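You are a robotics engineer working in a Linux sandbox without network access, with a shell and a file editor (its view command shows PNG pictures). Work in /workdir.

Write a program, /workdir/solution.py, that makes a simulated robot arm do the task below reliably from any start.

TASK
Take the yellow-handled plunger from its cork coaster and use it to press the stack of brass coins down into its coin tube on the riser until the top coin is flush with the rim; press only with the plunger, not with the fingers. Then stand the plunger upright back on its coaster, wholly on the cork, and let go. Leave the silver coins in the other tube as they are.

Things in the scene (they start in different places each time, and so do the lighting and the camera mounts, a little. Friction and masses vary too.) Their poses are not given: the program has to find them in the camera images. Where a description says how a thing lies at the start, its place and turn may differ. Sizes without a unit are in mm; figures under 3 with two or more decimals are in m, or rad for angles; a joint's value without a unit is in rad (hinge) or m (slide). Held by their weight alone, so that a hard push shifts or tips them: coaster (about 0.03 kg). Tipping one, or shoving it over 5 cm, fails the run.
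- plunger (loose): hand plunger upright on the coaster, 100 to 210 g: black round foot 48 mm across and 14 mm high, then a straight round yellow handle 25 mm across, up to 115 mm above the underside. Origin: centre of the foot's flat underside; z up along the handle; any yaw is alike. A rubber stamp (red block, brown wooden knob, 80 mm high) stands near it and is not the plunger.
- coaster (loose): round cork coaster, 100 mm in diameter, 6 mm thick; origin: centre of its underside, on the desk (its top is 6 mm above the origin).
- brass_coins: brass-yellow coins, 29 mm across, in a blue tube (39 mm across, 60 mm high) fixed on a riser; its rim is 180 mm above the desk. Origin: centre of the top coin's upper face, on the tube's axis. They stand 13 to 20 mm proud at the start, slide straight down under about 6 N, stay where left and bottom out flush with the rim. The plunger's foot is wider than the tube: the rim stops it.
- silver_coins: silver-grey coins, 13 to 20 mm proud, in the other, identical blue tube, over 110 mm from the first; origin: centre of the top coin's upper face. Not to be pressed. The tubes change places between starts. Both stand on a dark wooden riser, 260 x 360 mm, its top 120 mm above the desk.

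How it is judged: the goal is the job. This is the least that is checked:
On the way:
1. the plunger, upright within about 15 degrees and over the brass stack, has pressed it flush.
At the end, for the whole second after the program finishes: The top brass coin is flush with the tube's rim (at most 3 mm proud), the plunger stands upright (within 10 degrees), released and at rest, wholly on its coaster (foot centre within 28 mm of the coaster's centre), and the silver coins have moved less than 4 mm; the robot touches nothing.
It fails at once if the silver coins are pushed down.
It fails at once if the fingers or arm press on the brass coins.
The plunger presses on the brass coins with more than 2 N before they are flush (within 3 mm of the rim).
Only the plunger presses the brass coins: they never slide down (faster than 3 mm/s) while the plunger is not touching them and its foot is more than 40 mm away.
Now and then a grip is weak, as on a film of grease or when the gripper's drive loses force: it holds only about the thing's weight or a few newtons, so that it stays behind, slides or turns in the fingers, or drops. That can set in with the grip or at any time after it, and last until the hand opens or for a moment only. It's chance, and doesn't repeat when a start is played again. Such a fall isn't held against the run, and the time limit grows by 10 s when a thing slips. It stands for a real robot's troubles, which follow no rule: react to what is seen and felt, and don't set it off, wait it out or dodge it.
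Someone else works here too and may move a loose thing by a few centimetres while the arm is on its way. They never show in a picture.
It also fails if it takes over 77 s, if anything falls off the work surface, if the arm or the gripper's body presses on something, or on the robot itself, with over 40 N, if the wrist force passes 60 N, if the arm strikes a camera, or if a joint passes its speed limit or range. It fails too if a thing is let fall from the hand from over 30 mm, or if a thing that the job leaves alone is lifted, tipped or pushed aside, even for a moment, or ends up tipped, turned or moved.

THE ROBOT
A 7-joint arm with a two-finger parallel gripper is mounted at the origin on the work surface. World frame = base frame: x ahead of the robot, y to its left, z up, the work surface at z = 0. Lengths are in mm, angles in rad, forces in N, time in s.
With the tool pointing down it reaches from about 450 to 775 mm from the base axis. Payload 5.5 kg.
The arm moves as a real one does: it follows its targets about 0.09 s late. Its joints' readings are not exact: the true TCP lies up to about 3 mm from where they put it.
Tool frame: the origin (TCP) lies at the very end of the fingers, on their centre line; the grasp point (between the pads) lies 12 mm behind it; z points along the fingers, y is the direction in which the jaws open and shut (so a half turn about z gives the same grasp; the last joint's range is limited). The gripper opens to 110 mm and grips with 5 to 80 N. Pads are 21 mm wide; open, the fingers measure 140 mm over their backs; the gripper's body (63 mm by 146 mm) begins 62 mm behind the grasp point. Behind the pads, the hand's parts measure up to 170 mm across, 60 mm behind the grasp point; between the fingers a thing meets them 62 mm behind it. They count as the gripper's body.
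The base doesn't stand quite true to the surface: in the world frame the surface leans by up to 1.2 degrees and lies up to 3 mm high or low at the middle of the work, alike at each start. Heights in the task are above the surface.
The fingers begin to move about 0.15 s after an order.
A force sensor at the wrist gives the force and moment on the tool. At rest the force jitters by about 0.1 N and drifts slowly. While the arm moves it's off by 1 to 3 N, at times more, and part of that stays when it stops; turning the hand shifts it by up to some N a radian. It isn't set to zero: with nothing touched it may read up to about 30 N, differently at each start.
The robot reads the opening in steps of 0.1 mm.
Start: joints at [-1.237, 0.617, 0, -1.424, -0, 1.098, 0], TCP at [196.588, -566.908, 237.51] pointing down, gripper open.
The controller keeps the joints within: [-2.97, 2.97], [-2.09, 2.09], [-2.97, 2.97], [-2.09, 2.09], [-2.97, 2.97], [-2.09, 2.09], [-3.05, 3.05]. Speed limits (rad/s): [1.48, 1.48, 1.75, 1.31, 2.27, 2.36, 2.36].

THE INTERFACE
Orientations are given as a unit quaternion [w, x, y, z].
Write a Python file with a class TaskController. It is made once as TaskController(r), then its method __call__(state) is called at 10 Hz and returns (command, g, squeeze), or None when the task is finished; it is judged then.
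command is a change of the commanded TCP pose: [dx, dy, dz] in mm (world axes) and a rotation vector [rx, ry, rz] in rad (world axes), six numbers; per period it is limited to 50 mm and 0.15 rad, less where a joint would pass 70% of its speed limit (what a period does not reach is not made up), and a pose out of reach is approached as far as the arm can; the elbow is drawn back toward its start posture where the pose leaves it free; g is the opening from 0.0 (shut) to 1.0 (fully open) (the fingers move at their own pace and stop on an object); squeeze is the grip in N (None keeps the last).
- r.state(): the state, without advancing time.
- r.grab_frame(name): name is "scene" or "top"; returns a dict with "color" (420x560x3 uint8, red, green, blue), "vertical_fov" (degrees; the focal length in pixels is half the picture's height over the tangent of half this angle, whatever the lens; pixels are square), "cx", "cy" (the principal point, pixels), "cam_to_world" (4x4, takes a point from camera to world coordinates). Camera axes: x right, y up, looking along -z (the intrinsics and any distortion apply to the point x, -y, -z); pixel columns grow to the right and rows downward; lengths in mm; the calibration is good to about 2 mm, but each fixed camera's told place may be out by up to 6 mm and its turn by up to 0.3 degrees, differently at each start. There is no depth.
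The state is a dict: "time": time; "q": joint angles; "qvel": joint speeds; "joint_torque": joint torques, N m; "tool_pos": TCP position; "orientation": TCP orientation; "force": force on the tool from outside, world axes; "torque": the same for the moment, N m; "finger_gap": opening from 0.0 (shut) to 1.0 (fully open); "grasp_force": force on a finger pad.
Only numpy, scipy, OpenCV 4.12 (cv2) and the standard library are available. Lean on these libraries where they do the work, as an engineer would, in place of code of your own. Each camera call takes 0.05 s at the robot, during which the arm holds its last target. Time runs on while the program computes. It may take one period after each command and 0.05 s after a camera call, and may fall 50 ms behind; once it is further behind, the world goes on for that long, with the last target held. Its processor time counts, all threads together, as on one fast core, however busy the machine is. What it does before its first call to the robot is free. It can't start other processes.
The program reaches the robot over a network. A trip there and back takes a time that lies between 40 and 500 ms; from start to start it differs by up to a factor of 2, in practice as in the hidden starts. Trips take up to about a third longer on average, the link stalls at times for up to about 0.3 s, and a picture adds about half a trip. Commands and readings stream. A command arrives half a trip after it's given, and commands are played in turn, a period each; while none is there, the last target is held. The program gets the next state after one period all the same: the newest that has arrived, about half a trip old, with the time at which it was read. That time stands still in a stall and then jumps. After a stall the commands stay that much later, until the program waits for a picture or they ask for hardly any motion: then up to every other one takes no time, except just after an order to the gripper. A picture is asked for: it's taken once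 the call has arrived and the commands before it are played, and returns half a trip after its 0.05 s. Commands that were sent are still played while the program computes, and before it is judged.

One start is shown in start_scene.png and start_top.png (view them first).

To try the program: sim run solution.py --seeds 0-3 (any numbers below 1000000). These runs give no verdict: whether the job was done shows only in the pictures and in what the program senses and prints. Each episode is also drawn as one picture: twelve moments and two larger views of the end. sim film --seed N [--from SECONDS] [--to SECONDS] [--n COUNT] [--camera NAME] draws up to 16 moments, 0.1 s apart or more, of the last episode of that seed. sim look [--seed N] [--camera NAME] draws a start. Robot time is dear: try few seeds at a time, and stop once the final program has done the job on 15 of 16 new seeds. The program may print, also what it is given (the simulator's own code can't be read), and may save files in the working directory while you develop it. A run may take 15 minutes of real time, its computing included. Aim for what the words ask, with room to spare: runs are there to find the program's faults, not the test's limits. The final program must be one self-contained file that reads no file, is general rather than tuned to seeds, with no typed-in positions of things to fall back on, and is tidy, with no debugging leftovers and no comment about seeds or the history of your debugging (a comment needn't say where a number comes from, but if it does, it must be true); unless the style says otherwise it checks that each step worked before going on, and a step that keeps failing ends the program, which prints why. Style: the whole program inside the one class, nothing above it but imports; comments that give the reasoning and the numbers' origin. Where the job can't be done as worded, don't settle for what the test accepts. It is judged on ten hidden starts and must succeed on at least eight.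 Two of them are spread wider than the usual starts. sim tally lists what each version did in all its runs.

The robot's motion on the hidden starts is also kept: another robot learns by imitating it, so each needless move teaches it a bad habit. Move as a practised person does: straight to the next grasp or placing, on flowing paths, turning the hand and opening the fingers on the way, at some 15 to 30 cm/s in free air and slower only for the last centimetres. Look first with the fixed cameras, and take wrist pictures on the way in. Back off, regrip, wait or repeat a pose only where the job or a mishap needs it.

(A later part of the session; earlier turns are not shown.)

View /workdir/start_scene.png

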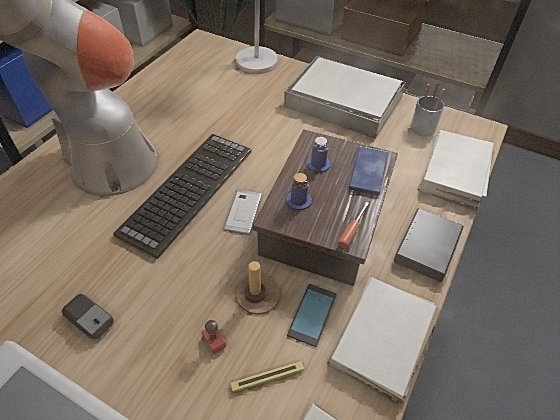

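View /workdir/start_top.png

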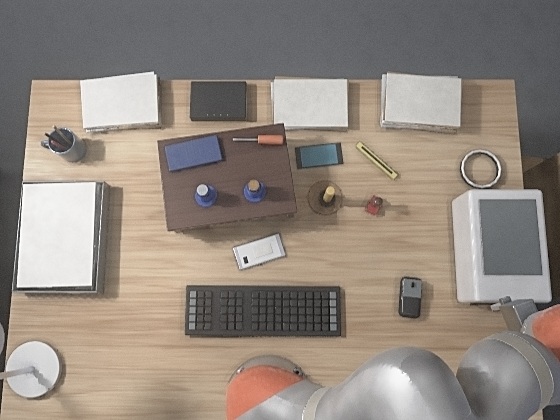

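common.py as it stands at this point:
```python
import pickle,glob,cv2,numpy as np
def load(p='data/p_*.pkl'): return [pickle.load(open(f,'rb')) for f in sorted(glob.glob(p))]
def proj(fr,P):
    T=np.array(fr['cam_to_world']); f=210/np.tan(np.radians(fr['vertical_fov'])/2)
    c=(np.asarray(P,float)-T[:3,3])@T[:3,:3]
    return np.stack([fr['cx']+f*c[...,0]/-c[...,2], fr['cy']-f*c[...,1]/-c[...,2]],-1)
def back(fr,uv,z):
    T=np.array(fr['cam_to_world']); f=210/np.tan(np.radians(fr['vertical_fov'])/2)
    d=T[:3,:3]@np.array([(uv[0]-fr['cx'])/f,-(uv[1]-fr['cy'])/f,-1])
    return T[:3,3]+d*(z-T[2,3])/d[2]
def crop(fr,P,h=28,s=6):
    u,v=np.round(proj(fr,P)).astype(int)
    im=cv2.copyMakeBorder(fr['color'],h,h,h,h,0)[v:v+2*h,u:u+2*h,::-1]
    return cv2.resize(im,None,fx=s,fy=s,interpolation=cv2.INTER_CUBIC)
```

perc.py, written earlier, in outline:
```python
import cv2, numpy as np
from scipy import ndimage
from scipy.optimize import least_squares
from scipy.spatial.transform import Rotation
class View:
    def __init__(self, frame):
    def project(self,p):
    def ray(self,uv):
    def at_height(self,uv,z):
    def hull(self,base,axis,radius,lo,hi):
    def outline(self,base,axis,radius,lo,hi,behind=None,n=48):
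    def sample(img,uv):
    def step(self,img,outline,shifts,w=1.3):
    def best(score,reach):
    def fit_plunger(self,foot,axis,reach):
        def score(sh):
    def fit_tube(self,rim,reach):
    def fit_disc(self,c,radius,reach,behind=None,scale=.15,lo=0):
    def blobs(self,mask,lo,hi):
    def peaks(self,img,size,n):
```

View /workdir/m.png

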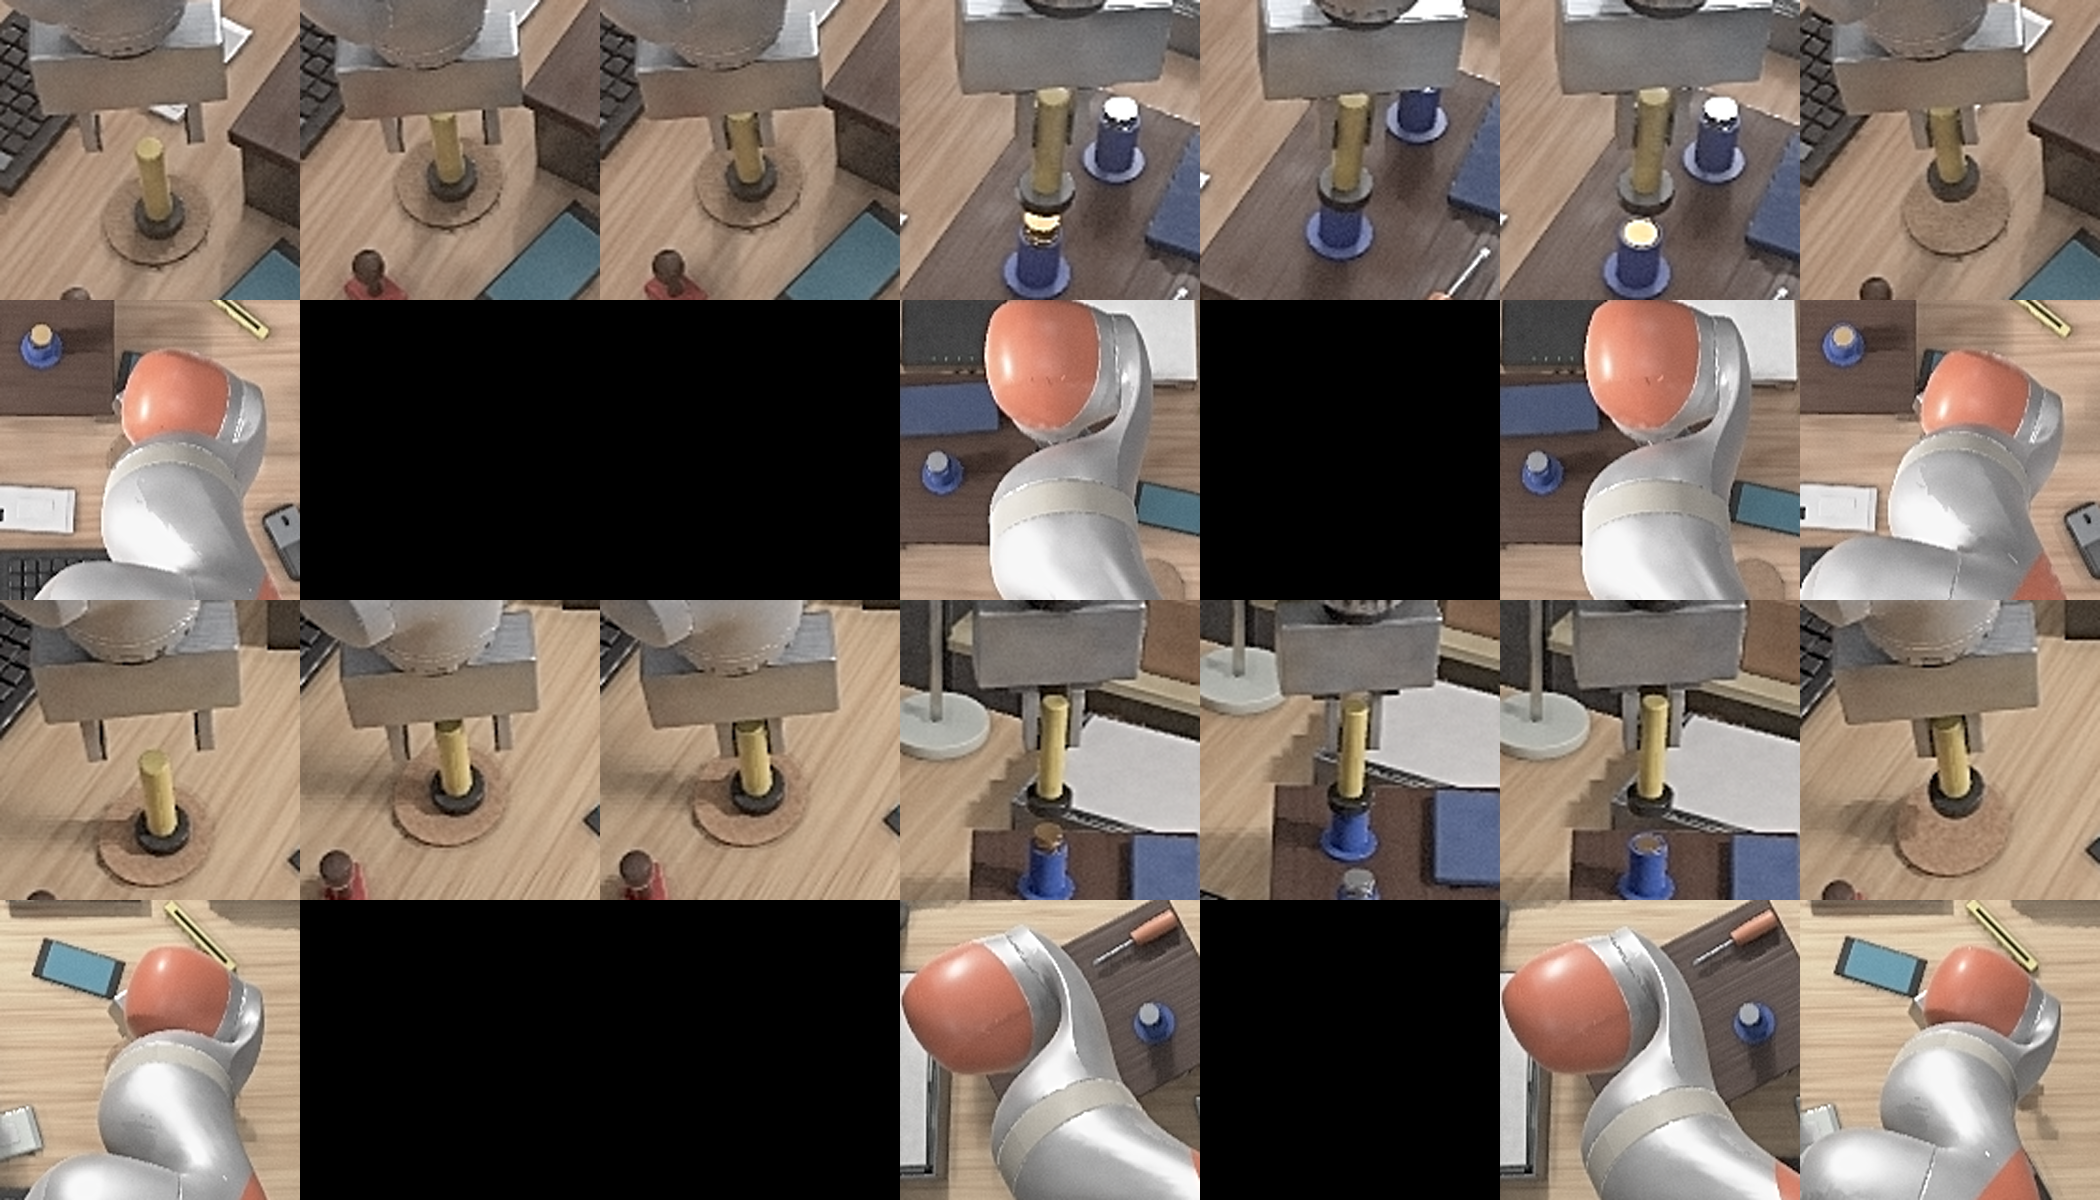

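```bash
cd /workdir; cat > t2.py <<'E'
from common import load
from perc import *
np.set_printoptions(precision=1,suppress=True,linewidth=200)
for log,frames,info in load('data/e_*.pkl'):
    for ph,th in (('press',2.5),('press',10),('place',3)):
        L=[l for l in log if l['ph']==ph]; f0=np.median([l['force'][2] for l in L[5:14]])
        l=next(l for l in L[8:] if l['force'][2]-f0>th); print(ph,th,l['tool_pos'])
    L=[l for l in log if l['ph']=='press']; print([round(l['force'][2],1) for l in L[::3]])
    S=View(frames[0][1][0])
    for ph,f,st in frames:
        if ph not in('back','leave'): continue
        v=View(f[0]); q=info['ps']; o=v.outline(q,UP,50,-4,0,n=64)
        g=np.arange(-30,31.); sh=np.stack(np.meshgrid(g,g),-1).reshape(-1,2)
        s=np.tanh(np.linalg.norm(v.step(v.log,o,sh,1.),axis=-1)/.15).mean(1); b=sh[s.argmax()]
        print(ph,b,s.max(),s[np.linalg.norm(sh-b,axis=1)>5].max())
for d in load():
    v=View(d['scene0']); best=None
    for uv in v.peaks(v.yellow,3,12):
        p=v.at_height(uv,70)-[0,0,64]
        if not 300<np.hypot(*p[:2])<900: continue
        a=v.fit_plunger(p,UP,16)
        if best is None or a[1]>best[0]: best=(a[1],v.at_height(v.project(p)+a[0],6))
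    o=v.outline(best[1],UP,50,-4,0,n=64)
    st=v.step(v.log,o,sh,1.)
    out=[]
    p,n=o; tang=v.step(v.log,(p,n[:,::-1]*[1,-1]),sh,1.)
    for s in (np.tanh(np.linalg.norm(st,axis=-1)/.15).mean(1),(np.tanh(np.linalg.norm(st,axis=-1)/.15)-np.tanh(np.linalg.norm(tang,axis=-1)/.15)).mean(1)):
        b=sh[s.argmax()]; out.append('%s %.2f %.2f'%(b,s.max(),s[np.linalg.norm(sh-b,axis=1)>5].max()))
    print(out)
E
python3 t2.py
```

```text
press 2.5 [601.4   7.6 270.4]
press 10 [601.5   7.5 251. ]
place 3 [ 451.7 -150.6   78.2]
[np.float64(-14.8), np.float64(-13.7), np.float64(-15.1), np.float64(-14.3), np.float64(-14.1), np.float64(-14.4), np.float64(-9.4), np.float64(-9.7), np.float64(-9.6), np.float64(-9.4), np.float64(-9.4), np.float64(-9.4), np.float64(-9.6), np.float64(-9.3), np.float64(-9.4), np.float64(-9.2), np.float64(-9.6), np.float64(-9.4), np.float64(-9.4), np.float64(-9.3), np.float64(-9.5), np.float64(7.4), np.float64(17.0), np.float64(16.9)]
back [-1. -3.] 0.79432666 0.6874342
leave [-1. -2.] 0.7664646 0.6084042
press 2.5 [435.6 279.  260.1]
press 10 [435.8 278.9 244.3]
place 3 [ 500.8 -201.    78.2]
[np.float64(-4.6), np.float64(-4.5), np.float64(-6.2), np.float64(-4.8), np.float64(-4.8), np.float64(-4.9), np.float64(-4.4), np.float64(-4.4), np.float64(-4.9), np.float64(0.2), np.float64(-0.8), np.float64(-0.2), np.float64(-0.5), np.float64(-0.3), np.float64(-0.2), np.float64(-0.5), np.float64(-0.4), np.float64(-0.1), np.float64(-0.1), np.float64(-0.3), np.float64(-0.3), np.float64(15.9), np.float64(28.9), np.float64(31.2)]
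back [-3.  1.] 0.77082413 0.6416538
leave [-2.  0.] 0.7062962 0.6443124
['[-4. -1.] 0.69 0.63', '[-5. -2.] 0.29 0.23']
['[-1. -2.] 0.77 0.62', '[-2. -3.] 0.40 0.30']
['[0. 0.] 0.81 0.65', '[-1.  0.] 0.40 0.27']
['[ 2. -4.] 0.75 0.62', '[ 2. -4.] 0.40 0.25']
['[-3.  0.] 0.72 0.67', '[-3. -3.] 0.38 0.24']
['[-3.  0.] 0.91 0.61', '[-3.  0.] 0.51 0.22']
['[-1.  0.] 0.79 0.60', '[-2. -3.] 0.40 0.36']
['[-5.  0.] 0.71 0.64', '[-4. -1.] 0.37 0.31']
['[ 0. -2.] 0.75 0.64', '[ 0. -2.] 0.35 0.26']
['[3. 0.] 0.72 0.62', '[ 3. -1.] 0.45 0.31']
['[-2.  0.] 0.68 0.64', '[ 0. -4.] 0.38 0.30']
['[1. 2.] 0.88 0.59', '[1. 2.] 0.53 0.27']
['[2. 2.] 0.73 0.65', '[2. 2.] 0.38 0.27']
['[ 2. -3.] 0.71 0.65', '[ 2. -3.] 0.33 0.29']
['[ 1. -5.] 0.69 0.53', '[ 1. -5.] 0.34 0.23']
['[ 2. -1.] 0.76 0.62', '[ 2. -1.] 0.36 0.18']
['[-3. -2.] 0.72 0.65', '[-3.  0.] 0.33 0.20']
['[-5. -1.] 0.71 0.64', '[-4. -2.] 0.36 0.28']
['[ 0. -3.] 0.82 0.68', '[-1. -2.] 0.41 0.23']
['[ 0. -1.] 0.76 0.62', '[0. 0.] 0.39 0.21']
```

```bash
cd /workdir; cat > t3.py <<'E'
from common import load
from perc import *
np.set_printoptions(precision=2,suppress=True,linewidth=200)
g=np.arange(-30,31.); sh=np.stack(np.meshgrid(g,g),-1).reshape(-1,2)
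cases=[]
for d in load():
    v=View(d['scene0']); best=None
    for uv in v.peaks(v.yellow,3,12):
        p=v.at_height(uv,70)-[0,0,64]
        if not 300<np.hypot(*p[:2])<900: continue
        a=v.fit_plunger(p,UP,16)
        if best is None or a[1]>best[0]: best=(a[1],v.at_height(v.project(p)+a[0],6))
    cases.append((v,best[1]))
for log,frames,info in load('data/e_*.pkl'):
    for ph,f,st in frames:
        if ph in('back','leave','approach'): cases.append((View(f[0]),info['ps']))
M=[]
for v,q in cases:
    o=v.outline(q,UP,50,-6,0,n=64); p,n=o
    red=v.log[...,0]-v.log[...,1]
    a=np.tanh(v.step(v.dark,o,sh,1.5)/.1).mean(1)
    b=np.tanh(v.step(red,o,sh,2)/.03).mean(1)
    pp=sh[:,None]+p-.7*n
    c=np.tanh((2*v.sample(v.dark,pp)-v.sample(v.dark,pp+2*n)-v.sample(v.dark,pp-2*n))/.15).mean(1)
    out=[]
    for s in (a,b,c,a+b,a+b+c):
        k=sh[s.argmax()]; out.append('%10s %.2f %.2f'%(k,s.max(),s[np.linalg.norm(sh-k,axis=1)>6].max()))
    print(' | '.join(out))
E
python3 t3.py
```

```text
 [-4.  1.] 0.60 0.47 |  [-4.  1.] 0.81 0.51 |  [-4.  0.] 0.53 0.25 |  [-4.  1.] 1.41 0.85 |  [-4.  0.] 1.87 0.84
 [-2.  0.] 0.84 0.43 |  [-1.  0.] 0.60 0.43 |  [-2. -1.] 0.70 0.24 |  [-2.  0.] 1.44 0.53 |  [-2.  0.] 2.13 0.64
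 [-1.  3.] 0.57 0.52 |    [0. 3.] 0.72 0.32 |  [-1.  2.] 0.56 0.23 |    [0. 3.] 1.28 0.74 |    [0. 2.] 1.81 0.71
   [0. 1.] 0.50 0.41 |  [ 0. -1.] 0.77 0.46 |  [ 1. -1.] 0.54 0.25 |    [1. 0.] 1.26 0.82 |  [ 1. -1.] 1.79 0.75
 [-3.  0.] 0.72 0.49 |  [-3.  0.] 0.73 0.41 |  [-2.  0.] 0.58 0.29 |  [-3.  0.] 1.45 0.70 |  [-3.  0.] 2.02 0.78
 [-3. -1.] 0.91 0.48 |  [-3. -1.] 0.92 0.39 |  [-3. -1.] 0.79 0.17 |  [-3. -1.] 1.84 0.79 |  [-3. -1.] 2.63 0.75
 [-2.  1.] 0.84 0.49 |  [-1.  1.] 0.64 0.25 |  [-2.  0.] 0.65 0.17 |  [-2.  1.] 1.48 0.69 |  [-2.  1.] 1.94 0.70
 [-6.  5.] 0.46 0.40 |  [-5.  3.] 0.49 0.32 |  [-5.  2.] 0.48 0.17 |  [-6.  5.] 0.85 0.68 |  [-5.  2.] 1.24 0.68
 [ 2. -1.] 0.72 0.55 |    [2. 0.] 0.61 0.33 |  [ 1. -1.] 0.64 0.22 |    [2. 0.] 1.32 0.75 |  [ 2. -1.] 1.95 0.83
   [5. 0.] 0.73 0.45 |    [4. 1.] 0.49 0.23 |    [5. 0.] 0.56 0.21 |    [5. 1.] 1.21 0.64 |    [5. 0.] 1.73 0.66
 [-1.  1.] 0.49 0.45 |    [0. 1.] 0.44 0.23 |  [ 0. -1.] 0.38 0.16 |    [0. 1.] 0.92 0.60 |    [0. 0.] 1.22 0.61
   [0. 2.] 0.92 0.52 |    [0. 2.] 0.69 0.23 |    [0. 2.] 0.80 0.21 |    [0. 2.] 1.61 0.74 |    [0. 2.] 2.42 0.68
 [-1.  7.] 0.49 0.43 |    [1. 5.] 0.81 0.60 |    [0. 5.] 0.38 0.23 |  [-1.  6.] 1.22 1.02 |    [0. 5.] 1.55 0.90
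   [1. 1.] 0.59 0.47 |    [1. 0.] 0.71 0.41 |  [ 2. -1.] 0.56 0.22 |    [1. 1.] 1.31 0.73 |    [1. 0.] 1.83 0.61
 [-1. -1.] 0.48 0.38 |  [ 0. -3.] 0.76 0.34 |  [ 0. -3.] 0.47 0.21 |  [ 0. -2.] 1.20 0.65 |  [ 0. -3.] 1.63 0.62
   [2. 1.] 0.67 0.42 |    [2. 1.] 0.80 0.44 |    [2. 1.] 0.61 0.23 |    [2. 1.] 1.47 0.80 |    [2. 1.] 2.08 0.78
 [-3.  1.] 0.55 0.37 |  [-2.  0.] 0.86 0.52 |  [-2. -1.] 0.48 0.25 |  [-2.  0.] 1.40 0.81 |  [-2.  0.] 1.85 0.84
 [-5.  5.] 0.53 0.53 |  [-4.  2.] 0.79 0.48 |  [-4.  1.] 0.43 0.18 |  [-4.  2.] 1.25 0.86 |  [-4.  2.] 1.66 0.80
 [-3. -3.] 0.55 0.42 |  [-3. -3.] 0.88 0.53 |  [-2. -4.] 0.61 0.23 |  [-3. -3.] 1.42 0.83 |  [-2. -4.] 2.01 0.66
 [-2.  0.] 0.77 0.48 |  [-2.  1.] 0.54 0.26 |  [-2.  0.] 0.61 0.23 |  [-2.  1.] 1.29 0.70 |  [-2.  0.] 1.90 0.72
 [-2.  0.] 0.80 0.44 |  [-1.  0.] 0.61 0.42 |  [-2.  0.] 0.68 0.27 |  [-2.  0.] 1.41 0.59 |  [-2.  0.] 2.09 0.57
 [-2.  0.] 0.77 0.41 |  [-2.  1.] 0.46 0.33 |  [-2.  0.] 0.63 0.22 |  [-2.  1.] 1.22 0.52 |  [-2.  0.] 1.85 0.69
 [-2.  0.] 0.80 0.43 |  [-1.  0.] 0.59 0.41 |  [-2.  0.] 0.69 0.26 |  [-2.  0.] 1.38 0.59 |  [-2.  0.] 2.07 0.65
 [-5.  1.] 0.59 0.44 |  [-4.  1.] 0.79 0.49 |  [-4.  0.] 0.54 0.27 |  [-5.  1.] 1.35 0.83 |  [-5.  0.] 1.82 0.80
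 [-5.  1.] 0.54 0.41 |  [-4.  1.] 0.63 0.39 |  [-4.  0.] 0.51 0.26 |  [-5.  1.] 1.17 0.58 |  [-5.  0.] 1.58 0.65
 [-5.  1.] 0.59 0.44 |  [-4.  1.] 0.80 0.49 |  [-4.  0.] 0.55 0.24 |  [-5.  1.] 1.36 0.83 |  [-5.  0.] 1.86 0.89
```

```bash
cd /workdir; cat > solution.py <<'E'
import cv2
import numpy as np
from scipy.interpolate import BSpline
from scipy.spatial.transform import Rotation


class TaskController:
    """Presses the brass coins flush with the plunger and stands it back on its coaster.

    The job is one generator that yields a command per period. Both fixed cameras find the
    things at the start. After that the arm hides them from the top camera, so the scene camera
    takes one look before each of the three descents, where the hand has to slow down anyway.
    The desk leans, so contacts are ended by the wrist force and not at computed heights.
    Lengths are in mm, forces in N, times in s.
    """

    UP = np.array([0.0, 0.0, 1.0])
    PERIOD = 0.1

    # Sizes from the task.
    FOOT_RADIUS, FOOT_HEIGHT = 24.0, 14.0
    HANDLE_RADIUS, HANDLE_TOP = 12.5, 115.0
    COASTER_RADIUS, COASTER_TOP = 50.0, 6.0
    TUBE_RADIUS, COIN_RADIUS = 19.5, 14.5
    RISER_TOP, RIM, MOST_PROUD = 120.0, 180.0, 20.0
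    STROKE = 110.0
    # Each tube stands on a blue flange, measured in the pictures.
    FLANGE_RADIUS, FLANGE_HEIGHT = 31.0, 3.0

    # Fingertips this far above the foot's underside: the plunger hangs below the pads, 42 mm of
    # handle can slide before it is lost, and the hand's body stays 30 mm above a nearby riser.
    HANG = 73.0
    # About 20 mm of room on each side of the handle, yet the fingers stay over the coaster.
    OPENING = 64.0
    # The handle was measured to slide in the pads at about twice the squeeze. That caps the
    # force on the stiff rim near 30 N (limit 60) while the news of the contact is on its way.
    SQUEEZE = 15.0
    # The same cap, halved for setting down; still several times the plunger's 2 N weight.
    LIGHT_SQUEEZE = 7.0
    # Between the 6 N that moves the coins and the 30 N at which the handle slides.
    RIM_FORCE = 11.0
    # Above the 3 N by which the force reading may be off while the arm moves.
    TOUCH_FORCE = 3.5

    # The foot crosses high enough to clear the coins (200) even after the longest slide.
    CARRY_HEIGHT = 255.0
    # The empty fingers only have to clear the coins.
    CRUISE_HEIGHT = 240.0
    # 0.06 g hardly adds to the load on the grip.
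    SPEED, ACCELERATION = 260.0, 600.0
    TRIES = 4

    class Failure(Exception):
        """A step cannot be done; the text says why."""

    class Dropped(Exception):
        """The plunger has left the fingers."""

    class View:
        """One picture: its geometry, its colour maps and the fitting of outlines to it."""

        def __init__(self, frame, correction):
            pose = np.array(frame["cam_to_world"], float)
            rgb = frame["color"]
            self.axes = pose[:3, :3] * [1, -1, -1]
            self.eye = pose[:3, 3] + correction
            self.focal = rgb.shape[0] / 2 / np.tan(np.radians(frame["vertical_fov"]) / 2)
            self.centre = np.array([frame["cx"], frame["cy"]])
            # Differences of logarithms do not change with the brightness of the light;
            # the 12 added first keeps the noise of dark pixels from blowing up.
            r, g, b = cv2.split(np.log(cv2.GaussianBlur(rgb.astype(np.float32), (0, 0), 0.7) + 12))
            # Yellow has much green over blue, and red close to green. It is counted from the
            # picture's middle, which is mostly desk, so that the light's tint drops out.
            yellow = (g - b) - 0.8 * np.abs(r - g)
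            self.yellow = np.maximum(yellow - np.median(yellow[120:340:4, 140:420:4]), 0)
            self.blue = b - (r + g) / 2
            self.red = r - g
            self.dark = -(r + g + b) / 3

        def project(self, points):
            local = (points - self.eye) @ self.axes
            return self.centre + self.focal * local[..., :2] / local[..., 2:]

        def ray(self, pixel):
            ray = self.axes @ np.append((pixel - self.centre) / self.focal, 1)
            return ray / np.linalg.norm(ray)

        def at_height(self, pixel, z):
            ray = self.ray(pixel)
            return self.eye + ray * (z - self.eye[2]) / ray[2]

        def offset(self, pixel, point, directions):
            """How far the point has to move along two directions to appear at the pixel."""
            start = self.project(point)
            per_mm = self.project(point + np.array(directions)) - start
            return np.linalg.solve(per_mm.T, pixel - start)

        def silhouette(self, base, axis, radius, low, high):
            """The image polygon of a cylinder reaching from low to high along its axis."""
            across = np.linalg.svd(axis[None])[2][1:]
            angle = np.linspace(0, 2 * np.pi, 32, endpoint=False)
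            ring = base + radius * np.c_[np.cos(angle), np.sin(angle)] @ across
            corners = self.project(np.vstack([ring + low * axis, ring + high * axis]))
            return cv2.convexHull(corners.astype(np.float32))[:, 0]

        @staticmethod
        def outline(polygon, hidden_by=()):
            """Even points round a polygon, with outward normals, less those that are covered."""
            closed = np.vstack([polygon, polygon[:1]])
            run = np.r_[0, np.cumsum(np.linalg.norm(np.diff(closed, axis=0), axis=1))]
            spots = np.linspace(0, run[-1], 56, endpoint=False)
            points = np.column_stack([np.interp(spots, run, column) for column in closed.T])
            along = np.roll(points, -1, axis=0) - np.roll(points, 1, axis=0)
            normals = along[:, ::-1] * [1, -1] / np.linalg.norm(along, axis=1)[:, None]
            # A margin of 1.5 pixels keeps the samples off the cover's own blurred edge.
            shown = [all(cv2.pointPolygonTest(cover, tuple(p), True) < -1.5 for cover in hidden_by)
                     for p in points]
            return points[shown], normals[shown]

        @staticmethod
        def sample(image, pixels):
            return cv2.remap(image, pixels.astype(np.float32), None, cv2.INTER_LINEAR,
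                             borderMode=cv2.BORDER_REPLICATE)

        def contrast(self, image, outline, shifts, full, width=1.3):
            """Mean step from outside to inside the shifted outline, from -1 to 1.

            A step saturates near `full`, so one strong edge cannot outvote the whole shape.
            """
            points, normals = outline
            edge = shifts[:, None] + points
            step = self.sample(image, edge - width * normals) - self.sample(image, edge + width * normals)
            return np.tanh(step / full).mean(axis=1)

        def search(self, score, point, reach):
            """The best pixel for a point within `reach` pixels, to a fifth of one, and its score."""
            best = np.zeros(2)
            for span, pitch in ((reach, 1.0), (1.0, 0.2)):
                grid = np.arange(-span, span + pitch / 2, pitch)
                shifts = best + np.stack(np.meshgrid(grid, grid), axis=-1).reshape(-1, 2)
                scores = score(shifts)
                best = shifts[scores.argmax()]
            return self.project(point) + best, float(scores.max())

        @staticmethod
        def spots(image, count):
            """The strongest spots of about the size of the handle or a tube in a colour map."""
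            band = cv2.GaussianBlur(image, (0, 0), 3) - cv2.GaussianBlur(image, (0, 0), 6)
            rows, columns = np.nonzero((band == cv2.dilate(band, np.ones((21, 21)))) & (band > 0.01))
            return np.c_[columns, rows][np.argsort(-band[rows, columns])[:count]].astype(float)

    def __init__(self, r):
        self.robot = r
        self.state = None
        self.position = None        # commanded TCP pose, kept by adding up the commands
        self.rotation = None
        self.last_step = np.zeros(3)
        self.opening = self.STROKE
        self.squeeze = self.SQUEEZE
        self.holding = False
        self.hang = self.HANG       # fingertips above the foot's underside, as last measured
        self.flush = False
        self.corrections = {"scene": np.zeros(3), "top": np.zeros(3)}
        self.lookout = None         # a place for the hand from which it hides nothing
        self.plunger = None         # centre of the foot's underside, where it last stood
        self.coaster = None         # centre of the cork's top
        self.brass = None           # centres of the two rims
        self.silver = None
        self.brass_pixel = None     # the brass tube's rim in the scene picture
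        self.jaw_axis = None
        self.commands = self.job()

    def __call__(self, state):
        self.state = state
        try:
            return next(self.commands, None)
        except self.Failure as reason:
            self.report(f"stopped: {reason}")
            return None

    def report(self, text):
        print(f"{self.state['time']:5.1f} s  {text}")

    # ------------------------------------------------------------------ the job

    def job(self):
        self.position = np.array(self.state["tool_pos"], float)
        self.rotation = Rotation.from_quat(self.state["orientation"], scalar_first=True)
        self.lookout = self.position.copy()
        self.survey()
        for _ in range(self.TRIES):
            try:
                yield from self.pick_up()
                if not self.flush:
                    yield from self.press()
                yield from self.put_back()
                if self.stands_on_coaster():
                    self.report("done")
                    return
            except self.Dropped:
                self.report("the plunger has left the fingers")
                yield from self.let_go_and_brake()
            yield from self.find_again()
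        raise self.Failure(f"the plunger was lost or misplaced {self.TRIES} times")

    def pick_up(self):
        """Goes above the handle, looks whether it is still there, and grips it."""
        self.opening, self.squeeze = self.OPENING, self.SQUEEZE
        # 20 mm over the handle is more than the desk's lean and the arm's error together.
        above = (self.HANDLE_TOP + 20) * self.UP
        yield from self.travel(self.plunger + above, self.CRUISE_HEIGHT)
        # 35 pixels are some 70 mm, more than someone would move it.
        seen = self.standing_plunger(self.look("scene"), self.plunger, 35)
        if seen is None:
            raise self.Dropped
        moved = np.linalg.norm(seen - self.plunger)
        self.plunger = seen
        path = [seen + self.HANG * self.UP]
        if moved > 3:
            # Line up first, so that the fingers come down on both sides of the handle.
            self.report(f"the plunger has been moved by {moved:.0f} mm")
            path = [seen + above, seen + above - 10 * self.UP] + path
        yield from self.glide(path, speed=150)
        yield from self.grip()

    def press(self):
        """Carries the plunger over the brass stack and pushes until the rim stops it."""
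        # 38 mm over the rim leaves the coins in sight and room for the desk's lean.
        yield from self.carry(self.brass + 38 * self.UP)
        for _ in range(self.TRIES):
            seat = self.aim(self.look("scene"), self.brass, self.brass_pixel)
            unloaded = self.state["force"][2]
            # The picture gives the rim's height to a few mm, hence the margins: the coins are
            # met and pushed at 20 mm/s, and only the rim is crept up to.
            yield from self.glide([seat + (self.MOST_PROUD + 5) * self.UP], speed=100, end_speed=20)
            stop = yield from self.feel_down(seat[2] + 5, 20, unloaded + self.RIM_FORCE)
            if stop is None:
                stop = yield from self.feel_down(seat[2] - 10, 7, unloaded + self.RIM_FORCE)
            self.plunger = self.brass.copy()
            # The coins give way at 6 N until they are flush, so a hard stop means the rim,
            # provided it does not come as high as an unpressed stack (13 mm or more).
            if stop is not None and stop < seat[2] + 9:
                self.flush = True
                self.report(f"pressed flush: hard stop {stop - seat[2]:+.1f} mm from the rim as seen")
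                return
            if stop is None:
                # The hand went past the rim's height, so the handle slid in a weak grip.
                # The plunger stands on the stack and can be gripped afresh right there.
                self.report("the handle slid while pressing; gripping it again")
                yield from self.release(45)
                yield from self.glide([seat + (self.HANG - self.hang + 8) * self.UP], speed=100)
                yield from self.grip()
            else:
                self.report(f"stopped {stop - seat[2]:.0f} mm above the rim; aiming again")
            yield from self.glide([seat + 38 * self.UP], speed=100)
        raise self.Failure("the brass coins could not be pressed flush")

    def put_back(self):
        """Carries the plunger to the coaster, stands it on the middle and lets go."""
        # 50 mm up, the foot clears the cork after any slide and hides little of its edge.
        yield from self.carry(self.coaster + 50 * self.UP)
        view = self.look("scene")
        coaster = self.find_coaster(view)
        if np.linalg.norm(coaster - self.coaster) > 20:
            self.report(f"the coaster is {np.linalg.norm(coaster - self.coaster):.0f} mm from where the plunger stood")
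        # The plunger is measured in the place where it hangs, then shifted with the coaster.
        seat = self.aim(view, self.coaster, view.project(self.coaster)) + coaster - self.coaster
        self.coaster = coaster
        unloaded = self.state["force"][2]
        self.squeeze = self.LIGHT_SQUEEZE
        yield from self.glide([seat + 25 * self.UP, seat + 6 * self.UP], speed=120, end_speed=10)
        # A weak grip slides without a clear touch; 10 mm past the seat the foot is down anyway.
        yield from self.feel_down(seat[2] - 10, 10, unloaded + self.TOUCH_FORCE)
        self.plunger = coaster.copy()
        yield from self.release(self.OPENING)
        yield from self.glide([np.r_[self.position[:2], coaster[2] + self.HANDLE_TOP + 35]], speed=200)

    def stands_on_coaster(self):
        view = self.look("scene")
        seen = self.standing_plunger(view, self.plunger, 20)
        if seen is None:
            self.report("the plunger does not stand on the coaster")
            return False
        self.plunger, self.coaster = seen, self.find_coaster(view)
        off_centre = np.linalg.norm(self.plunger - self.coaster)
        self.report(f"the plunger stands {off_centre:.0f} mm from the coaster's centre")
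        # The foot is wholly on the cork up to 26 mm; 6 mm are kept for the measurement.
        return off_centre < 20

    def let_go_and_brake(self):
        self.holding = False
        self.opening = self.OPENING
        step = self.last_step
        for share in (0.6, 0.3, 0.0):
            yield from self.command(self.position + share * step)

    def find_again(self):
        """Looks for a lost plunger, first where it last stood and then with both cameras."""
        seen = self.standing_plunger(self.look("scene"), self.plunger, 8)
        if seen is not None and np.linalg.norm(seen - self.plunger) < 12:
            return
        # One camera cannot tell how high it has landed, and the arm is in the other's way.
        yield from self.travel(self.lookout, self.CARRY_HEIGHT + self.HANG)
        found = self.find_plunger([self.look("scene"), self.look("top")])
        if found is None:
            raise self.Failure("no upright plunger is to be seen")
        self.plunger = found[0]
        self.report(f"found the plunger at {np.round(self.plunger)}")

    # ------------------------------------------------------------------ the hand

    def grip(self):
        """Closes on the handle; a grip that falls short of its force is taken again."""
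        for _ in range(self.TRIES):
            self.opening = 0.0
            # 1.5 s cover the slowest link, a stall and the fingers' travel.
            yield from self.wait_for(lambda: self.state["grasp_force"] > 0.7 * self.squeeze
                                     or self.gap() < self.HANDLE_RADIUS, 1.5)
            if abs(self.gap() - 2 * self.HANDLE_RADIUS) > 4:
                raise self.Dropped
            if self.state["grasp_force"] > 0.7 * self.squeeze:
                self.holding, self.hang = True, self.HANG
                return
            self.report(f"the grip has only {self.state['grasp_force']:.1f} N; gripping again")
            yield from self.release(45)
        raise self.Failure("the gripper does not reach its force")

    def release(self, opening):
        self.holding = False
        self.opening = opening
        if not (yield from self.wait_for(lambda: self.gap() > 2 * self.HANDLE_RADIUS + 10, 3.0)):
            raise self.Failure("the fingers do not open")

    def gap(self):
        return self.state["finger_gap"] * self.STROKE

    # ------------------------------------------------------------------ motion

    def command(self, position, rotation=None):
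        """One period's command. Fingers that close up on nothing have lost the plunger."""
        rotation = self.rotation if rotation is None else rotation
        self.last_step = position - self.position
        turn = (rotation * self.rotation.inv()).as_rotvec()
        self.position, self.rotation = position, rotation
        yield np.r_[self.last_step, turn], self.opening / self.STROKE, self.squeeze
        if self.holding and self.gap() < 1.5 * self.HANDLE_RADIUS:
            raise self.Dropped

    def wait_for(self, condition, seconds):
        for _ in range(round(seconds / self.PERIOD)):
            if condition():
                return True
            yield from self.command(self.position)
        return condition()

    def feel_down(self, lowest, speed, force):
        """Descends until the upward force is felt and returns that height, or None at `lowest`."""
        while self.state["force"][2] < force:
            if self.position[2] <= lowest:
                return None
            yield from self.command(self.position - speed * self.PERIOD * self.UP)
        return self.state["tool_pos"][2]

    def curve(self, waypoints):
        """A smooth curve from the hand to the last waypoint that rounds off the others."""
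        control = np.vstack([self.position, *waypoints])
        degree = min(2, len(waypoints))
        knots = np.r_[[0] * degree, np.linspace(0, 1, len(control) - degree + 1), [1] * degree]
        return BSpline(knots, control, degree)(np.linspace(0, 1, 150))

    def glide(self, waypoints, speed=SPEED, end_speed=0.0, rotation=None):
        """Follows the curve within the speed and acceleration, turning the hand on the way."""
        points = self.curve(waypoints)
        legs = np.diff(points, axis=0)
        lengths = np.linalg.norm(legs, axis=1) + 1e-9
        run = np.r_[0, np.cumsum(lengths)]
        bend = np.linalg.norm(np.diff(legs / lengths[:, None], axis=0), axis=1) / lengths[1:]
        # The squared speed allowed at each point, and then what can be reached from every other.
        allowed = np.r_[0, np.minimum(speed ** 2, self.ACCELERATION / (bend + 1e-9)), end_speed ** 2]
        speeds = np.sqrt((allowed + 2 * self.ACCELERATION * np.abs(run[:, None] - run)).min(axis=1))
        times = np.r_[0, np.cumsum(2 * lengths / (speeds[1:] + speeds[:-1]))]
        start = self.rotation
        turn = np.zeros(3) if rotation is None else (rotation * start.inv()).as_rotvec()
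        for time in np.linspace(0, times[-1], int(times[-1] / self.PERIOD) + 2)[1:]:
            position = np.array([np.interp(time, times, column) for column in points.T])
            share = np.interp(time, times, run) / run[-1]
            yield from self.command(position, Rotation.from_rotvec(share * turn) * start)

    def route(self, goal, height):
        """Waypoints up to the crossing height, and from there down to the goal."""
        height = max(height, goal[2] + 15)

        def climb(point):
            # A second waypoint on a long climb keeps its lower half upright, clear of the riser.
            top = np.r_[point[:2], height]
            return [point + 15 * self.UP, top] if height - point[2] > 90 else [top]

        rising = climb(self.position) if self.position[2] < height - 10 else []
        return rising, climb(goal)[::-1] + [goal]

    def travel(self, goal, height):
        """Moves the empty hand to the goal and turns it to its working attitude."""
        attitude = np.column_stack([np.cross(self.UP, self.jaw_axis), self.jaw_axis, -self.UP])
        if np.linalg.norm((goal - self.position)[:2]) < 30 and goal[2] < self.position[2]:
            waypoints = [goal]
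        else:
            waypoints = sum(self.route(goal, height), [])
        yield from self.glide(waypoints, rotation=Rotation.from_matrix(attitude))

    def carry(self, foot):
        """Takes the plunger's foot to a place, on a bow round the silver coins if need be.

        A plunger that fell on them would push them down, so it never passes over them.
        """
        goal = foot + self.hang * self.UP
        if np.linalg.norm((goal - self.position)[:2]) < 40:
            yield from self.glide([np.r_[self.position[:2], goal[2]], goal])
            return
        height = self.CARRY_HEIGHT + self.hang
        rising, falling = self.route(goal, height)
        side = np.cross(self.UP, goal - self.position)
        side /= np.linalg.norm(side)
        abreast = np.r_[self.silver[:2], height] + side * (side @ (goal - self.silver))
        bows = [[]] + [[abreast + sign * width * side] for width in range(10, 200, 10) for sign in (1, -1)]
        for bow in bows:
            points = self.curve(rising + bow + falling)[:, :2]
            # 20 mm of air between the foot and the tube, and no dip inside the arm's reach.
            clear = np.linalg.norm(points - self.silver[:2], axis=1).min() > self.FOOT_RADIUS + self.TUBE_RADIUS + 20
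            radii = np.linalg.norm(points, axis=1)
            if clear and (not bow or radii.min() >= min(450, radii[0], radii[-1]) - 1):
                break
        else:
            bow = []
        yield from self.glide(rising + bow + falling)

    # ------------------------------------------------------------------ seeing

    def look(self, camera):
        view = self.View(self.robot.grab_frame(camera), self.corrections[camera])
        self.state = self.robot.state()
        return view

    def survey(self):
        """Finds the plunger and both tubes, and makes the two cameras agree."""
        for _ in range(self.TRIES):
            views = scene, top = self.look("scene"), self.look("top")
            plunger, tubes = self.find_plunger(views), self.find_tubes(scene, top)
            if plunger is not None and tubes is not None:
                break
        else:
            raise self.Failure("the plunger is not to be seen" if plunger is None
                               else "a brass and a silver stack are not both to be seen")
        # The cameras' errors are independent and of like size, so their mean is the best guess.
        # Shifting each camera onto that mean lets either one work alone later.
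        feet = [view.at_height(pixel, self.COASTER_TOP) for view, pixel in zip(views, plunger[1])]
        self.plunger = np.mean(feet, axis=0)
        self.corrections = {"scene": self.plunger - feet[0], "top": self.plunger - feet[1]}
        self.coaster = self.plunger.copy()
        self.brass, self.silver = (np.mean([view.at_height(pixel, self.RIM) for view, pixel in zip(views, tube)],
                                           axis=0) for tube in tubes)
        self.brass_pixel = tubes[0][0]
        # With the jaws across its line of sight, the scene camera sees between the fingers.
        across = np.cross((self.plunger + self.brass) / 2 - scene.eye, self.UP)
        across /= np.linalg.norm(across)
        self.jaw_axis = across if across @ self.rotation.apply([0, 1, 0]) > 0 else -across
        self.report(f"plunger at {np.round(self.plunger)}, brass at {np.round(self.brass)}, "
                    f"silver at {np.round(self.silver)}")

    def fit_plunger(self, view, foot, axis, reach, covers=()):
        """Fits a yellow handle on a dark foot; returns the foot's pixel and a score up to 2."""
        handle = view.silhouette(foot, axis, self.HANDLE_RADIUS, self.FOOT_HEIGHT, self.HANDLE_TOP)
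        handle_edge = view.outline(handle, covers)
        foot_edge = view.outline(view.silhouette(foot, axis, self.FOOT_RADIUS, 0, self.FOOT_HEIGHT), [handle])
        return view.search(lambda shifts: view.contrast(view.yellow, handle_edge, shifts, 0.15)
                           + view.contrast(view.dark, foot_edge, shifts, 0.7), foot, reach)

    def standing_plunger(self, view, near, reach):
        """The foot of the plunger standing near a place and at that height, or None."""
        foot = near
        # The second round fits the outline as it looks from the place found in the first.
        for span in (reach, 2):
            pixel, score = self.fit_plunger(view, foot, self.UP, span)
            foot = view.at_height(pixel, near[2])
        return foot if score > 0.55 else None

    def find_plunger(self, views):
        """The upright plunger in both pictures: its foot and that foot's two pixels, or None."""
        best, best_score = None, 1.2
        top_spots = views[1].spots(views[1].yellow, 12)
        for first in views[0].spots(views[0].yellow, 12):
            for second in top_spots:
                middle, miss = self.triangulate(views, (first, second))
                if miss > 40 or not -30 < middle[2] < 330 or not 300 < np.hypot(*middle[:2]) < 900:
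                    continue
                foot = middle - (self.FOOT_HEIGHT + self.HANDLE_TOP) / 2 * self.UP
                for reach in (18, 2):
                    pixels, scores = zip(*(self.fit_plunger(view, foot, self.UP, reach) for view in views))
                    foot, miss = self.triangulate(views, pixels)
                if miss < 25 and sum(scores) > best_score:
                    best, best_score = (foot, pixels), sum(scores)
        return best

    @staticmethod
    def triangulate(views, pixels):
        """The point nearest to both rays, and how far the rays miss each other."""
        rays = [view.ray(pixel) for view, pixel in zip(views, pixels)]
        across = [np.eye(3) - np.outer(ray, ray) for ray in rays]
        point = np.linalg.solve(sum(across), sum(a @ view.eye for a, view in zip(across, views)))
        return point, 2 * np.linalg.norm(across[0] @ (point - views[0].eye))

    def fit_tube(self, view, rim, reach):
        """Fits a blue tube on its flange; returns the rim's pixel and a score up to 1."""
        floor = self.RISER_TOP - self.RIM
        flange = view.silhouette(rim, self.UP, self.FLANGE_RADIUS, floor, floor + self.FLANGE_HEIGHT)
        wall = view.silhouette(rim, self.UP, self.TUBE_RADIUS, floor, 0)
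        coins = view.silhouette(rim, self.UP, self.COIN_RADIUS, 0, self.MOST_PROUD)
        parts = view.outline(flange, [wall, coins]), view.outline(wall, [flange, coins])
        edge = [np.vstack(part) for part in zip(*parts)]
        return view.search(lambda shifts: view.contrast(view.blue, edge, shifts, 0.5), rim, reach)

    def find_tubes(self, scene, top):
        """The rims' pixels in both pictures, brass first, or None."""
        tubes = []
        for spot in top.spots(top.blue, 12):
            rim = top.at_height(spot, self.RISER_TOP) + (self.RIM - self.RISER_TOP) * self.UP
            top_pixel, top_score = self.fit_tube(top, rim, 10)
            rim = top.at_height(top_pixel, self.RIM)
            # The cameras may disagree by over 20 mm, some 10 pixels.
            scene_pixel, scene_score = self.fit_tube(scene, rim, 12)
            # From above the top coin shows its own colour; from the side it mirrors the lamps.
            coin = top.project(rim + 16 * self.UP) + np.mgrid[-2:3, -2:3].T
            tubes.append((top_score + scene_score, np.median(top.sample(top.blue, coin)), rim,
                          (scene_pixel, top_pixel)))
        tubes.sort(key=lambda tube: -tube[0])
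        # Two spots may lead to the same tube; the tubes are over 110 mm apart.
        others = [tube for tube in tubes if np.linalg.norm(tube[2] - tubes[0][2]) > 90]
        # In trial pictures tubes scored 0.65 or more and other blue things under 0.3,
        # and brass was at least 0.25 less blue than silver.
        if not others or others[0][0] < 0.45 or abs(tubes[0][1] - others[0][1]) < 0.1:
            return None
        return [tube[3] for tube in sorted((tubes[0], others[0]), key=lambda tube: tube[1])]

    def find_coaster(self, view):
        """Cork is a little darker and redder than the desk, and its edge is a thin dark line."""
        points, normals = edge = view.outline(
            view.silhouette(self.coaster, self.UP, self.COASTER_RADIUS, -self.COASTER_TOP, 0))
        outer, inner = (points + 0.3 * normals, normals), (points - 1.7 * normals, -normals)

        def score(shifts):
            line = sum(view.contrast(view.dark, flank, shifts, 0.1, 1.0) for flank in (outer, inner))
            return (line + view.contrast(view.dark, edge, shifts, 0.1, 1.5)
                    + view.contrast(view.red, edge, shifts, 0.03, 2.0))

        pixel, best = view.search(score, self.coaster, 35)
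        if best < 0.9:
            raise self.Failure("the coaster is not to be seen")
        return view.at_height(pixel, self.COASTER_TOP)

    def aim(self, view, target, target_pixel):
        """The TCP position that seats the held plunger's foot on a target below it.

        Foot and target are measured in the same picture, sideways and in height, so the errors
        of camera and arm, the desk's lean and any slide of the handle all drop out.
        """
        tcp = np.array(self.state["tool_pos"], float)
        foot = tcp - self.hang * self.UP
        # The hand's body may hide the handle's top, so only its lower part is fitted.
        cover = view.silhouette(foot, self.UP, 20, self.HANDLE_TOP - 15, self.HANDLE_TOP + 30)
        pixel, score = self.fit_plunger(view, foot, self.UP, 20, [cover])
        if score < 0.3:
            raise self.Failure("the plunger is not to be seen in the hand")
        directions = np.array([self.jaw_axis, self.UP])
        side, up = view.offset(pixel, foot, directions) - view.offset(target_pixel, target, directions)
        self.report(f"foot seen {side:+.1f} mm aside and {up:+.1f} mm up (score {score:.2f})")
        return target + (self.hang - up) * self.UP - side * self.jaw_axis
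E
cat > wrap.txt <<'E'

import pickle, time as _t
_Base = TaskController
class TaskController(_Base):
    def __init__(s, r):
        s._log=[]; s._frames=[]; s._msg=[]
        outer=s
        class R:
            def state(_): return r.state()
            def grab_frame(_,n):
                f=r.grab_frame(n); outer._frames.append((n,f,r.state())); return f
        super().__init__(R())
        s._name='/workdir/data/d_%d.pkl'%_t.time_ns()
    def report(s,t):
        s._msg.append(t); super().report(t)
    def __call__(s, st):
        c=super().__call__(st)
        s._log.append(dict(st,cmd=s.position.copy(),g=s.opening,sq=s.squeeze,hold=s.holding))
        if c is None:
            s.robot.grab_frame('scene')
            L=[l for l in s._log if l['hold']]
            if L: print('min grip ratio %.2f'%min(l['grasp_force']/l['sq'] for l in L), s._name[-12:])
            pickle.dump((s._log,s._frames,s._msg,{k:getattr(s,k) for k in('plunger','coaster','brass','silver','brass_pixel','corrections','jaw_axis')}),open(s._name,'wb'))
        return c
E
cat > t4.py <<'E'
from common import load
from solution import *
import time
for i,d in enumerate(load()):
    class R:
        def grab_frame(s,n): return d[n+'0']
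        def state(s): return d['st']
    c=TaskController(R()); t=time.process_time(); c(d['st']); t=time.process_time()-t
    v=c.look('scene'); 
    f=c.View.search
    def g(s,*a): 
        r=f(s,*a); print('   %.2f'%r[1],end=''); return r
    c.View.search=g; co=c.find_coaster(v); c.standing_plunger(v,c.plunger,35); c.View.search=f
    print('   ',np.round(co-c.plunger),'%.2f s'%t)
E
python3 t4.py
```

```text
  0.0 s  plunger at [ 501. -202.    6.], brass at [435. 279. 180.], silver at [504. 152. 180.]
   2.38   1.19   1.19    [-7. -5.  0.] 0.12 s
  0.0 s  plunger at [ 452. -151.    6.], brass at [601.   7. 180.], silver at [608. 168. 180.]
   2.62   1.07   1.07    [-4. -1. -0.] 0.09 s
  0.0 s  plunger at [ 444. -187.    6.], brass at [533. 212. 180.], silver at [548.  49. 180.]
   2.31   1.14   1.14    [ 3. -6.  0.] 0.08 s
  0.0 s  plunger at [ 490. -221.    6.], brass at [581. 256. 180.], silver at [601. 100. 180.]
   2.26   1.26   1.26    [1. 3. 0.] 0.07 s
  0.0 s  plunger at [ 576. -136.    6.], brass at [487. 101. 180.], silver at [552. 220. 180.]
   2.48   0.89   0.89    [-5. -3. -0.] 0.09 s
  0.0 s  plunger at [ 531. -232.    6.], brass at [380. 317. 180.], silver at [407. 181. 180.]
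   3.05   1.09   1.09    [-7. -2.  0.] 0.09 s
  0.0 s  plunger at [ 545. -345.    6.], brass at [522. 227. 180.], silver at [529.  78. 180.]
   2.41   0.92   0.92    [-3. -2.  0.] 0.09 s
  0.0 s  plunger at [ 625. -235.    6.], brass at [550. 155. 180.], silver at [484. 317. 180.]
   1.75   1.15   1.15    [-7. -9.  0.] 0.07 s
  0.0 s  plunger at [ 478. -170.    6.], brass at [537.  83. 180.], silver at [504. 232. 180.]
   2.46   0.93   0.93    [2. 3. 0.] 0.09 s
  0.0 s  plunger at [ 442. -296.    6.], brass at [488. 142. 180.], silver at [525. 296. 180.]
   2.17   1.08   1.08    [9. 4. 0.] 0.09 s
  0.0 s  plunger at [ 552. -313.    6.], brass at [547. 142. 180.], silver at [581. 279. 180.]
   1.55   1.15   1.15    [-0. -0.  0.] 0.08 s
  0.0 s  plunger at [ 523. -303.    6.], brass at [424. 143. 180.], silver at [380. 283. 180.]
   2.87   1.10   1.10    [ 3. -3.  0.] 0.08 s
  0.0 s  plunger at [ 624. -178.    6.], brass at [552. 175. 180.], silver at [529. 301. 180.]
   1.93   1.20   1.20    [  6. -11.  -0.] 0.09 s
  0.0 s  plunger at [ 578. -144.    6.], brass at [523. 274. 180.], silver at [563. 131. 180.]
   2.30   1.13   1.13    [3. 1. 0.] 0.09 s
  0.0 s  plunger at [ 486. -218.    6.], brass at [515. 351. 180.], silver at [523. 201. 180.]
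   2.04   0.87   0.87    [-3.  5.  0.] 0.09 s
  0.0 s  plunger at [ 495. -200.    6.], brass at [593.  75. 180.], silver at [621. 221. 180.]
   2.49   1.09   1.09    [ 5. -0. -0.] 0.12 s
  0.0 s  plunger at [ 554. -158.    6.], brass at [472. 108. 180.], silver at [518. 240. 180.]
   2.35   1.19   1.19    [-4. -1.  0.] 0.09 s
  0.0 s  plunger at [ 440. -289.    6.], brass at [594. 153. 180.], silver at [574. 290. 180.]
   2.09   1.20   1.21    [-7. -8.  0.] 0.09 s
  0.0 s  plunger at [ 593. -185.    6.], brass at [561. 260. 180.], silver at [494. 124. 180.]
   2.58   0.96   0.96    [-8.  6.  0.] 0.10 s
  0.0 s  plunger at [ 430. -210.    6.], brass at [605. 143. 180.], silver at [591. 303. 180.]
   2.30   1.24   1.24    [-4. -3.  0.] 0.09 s
```

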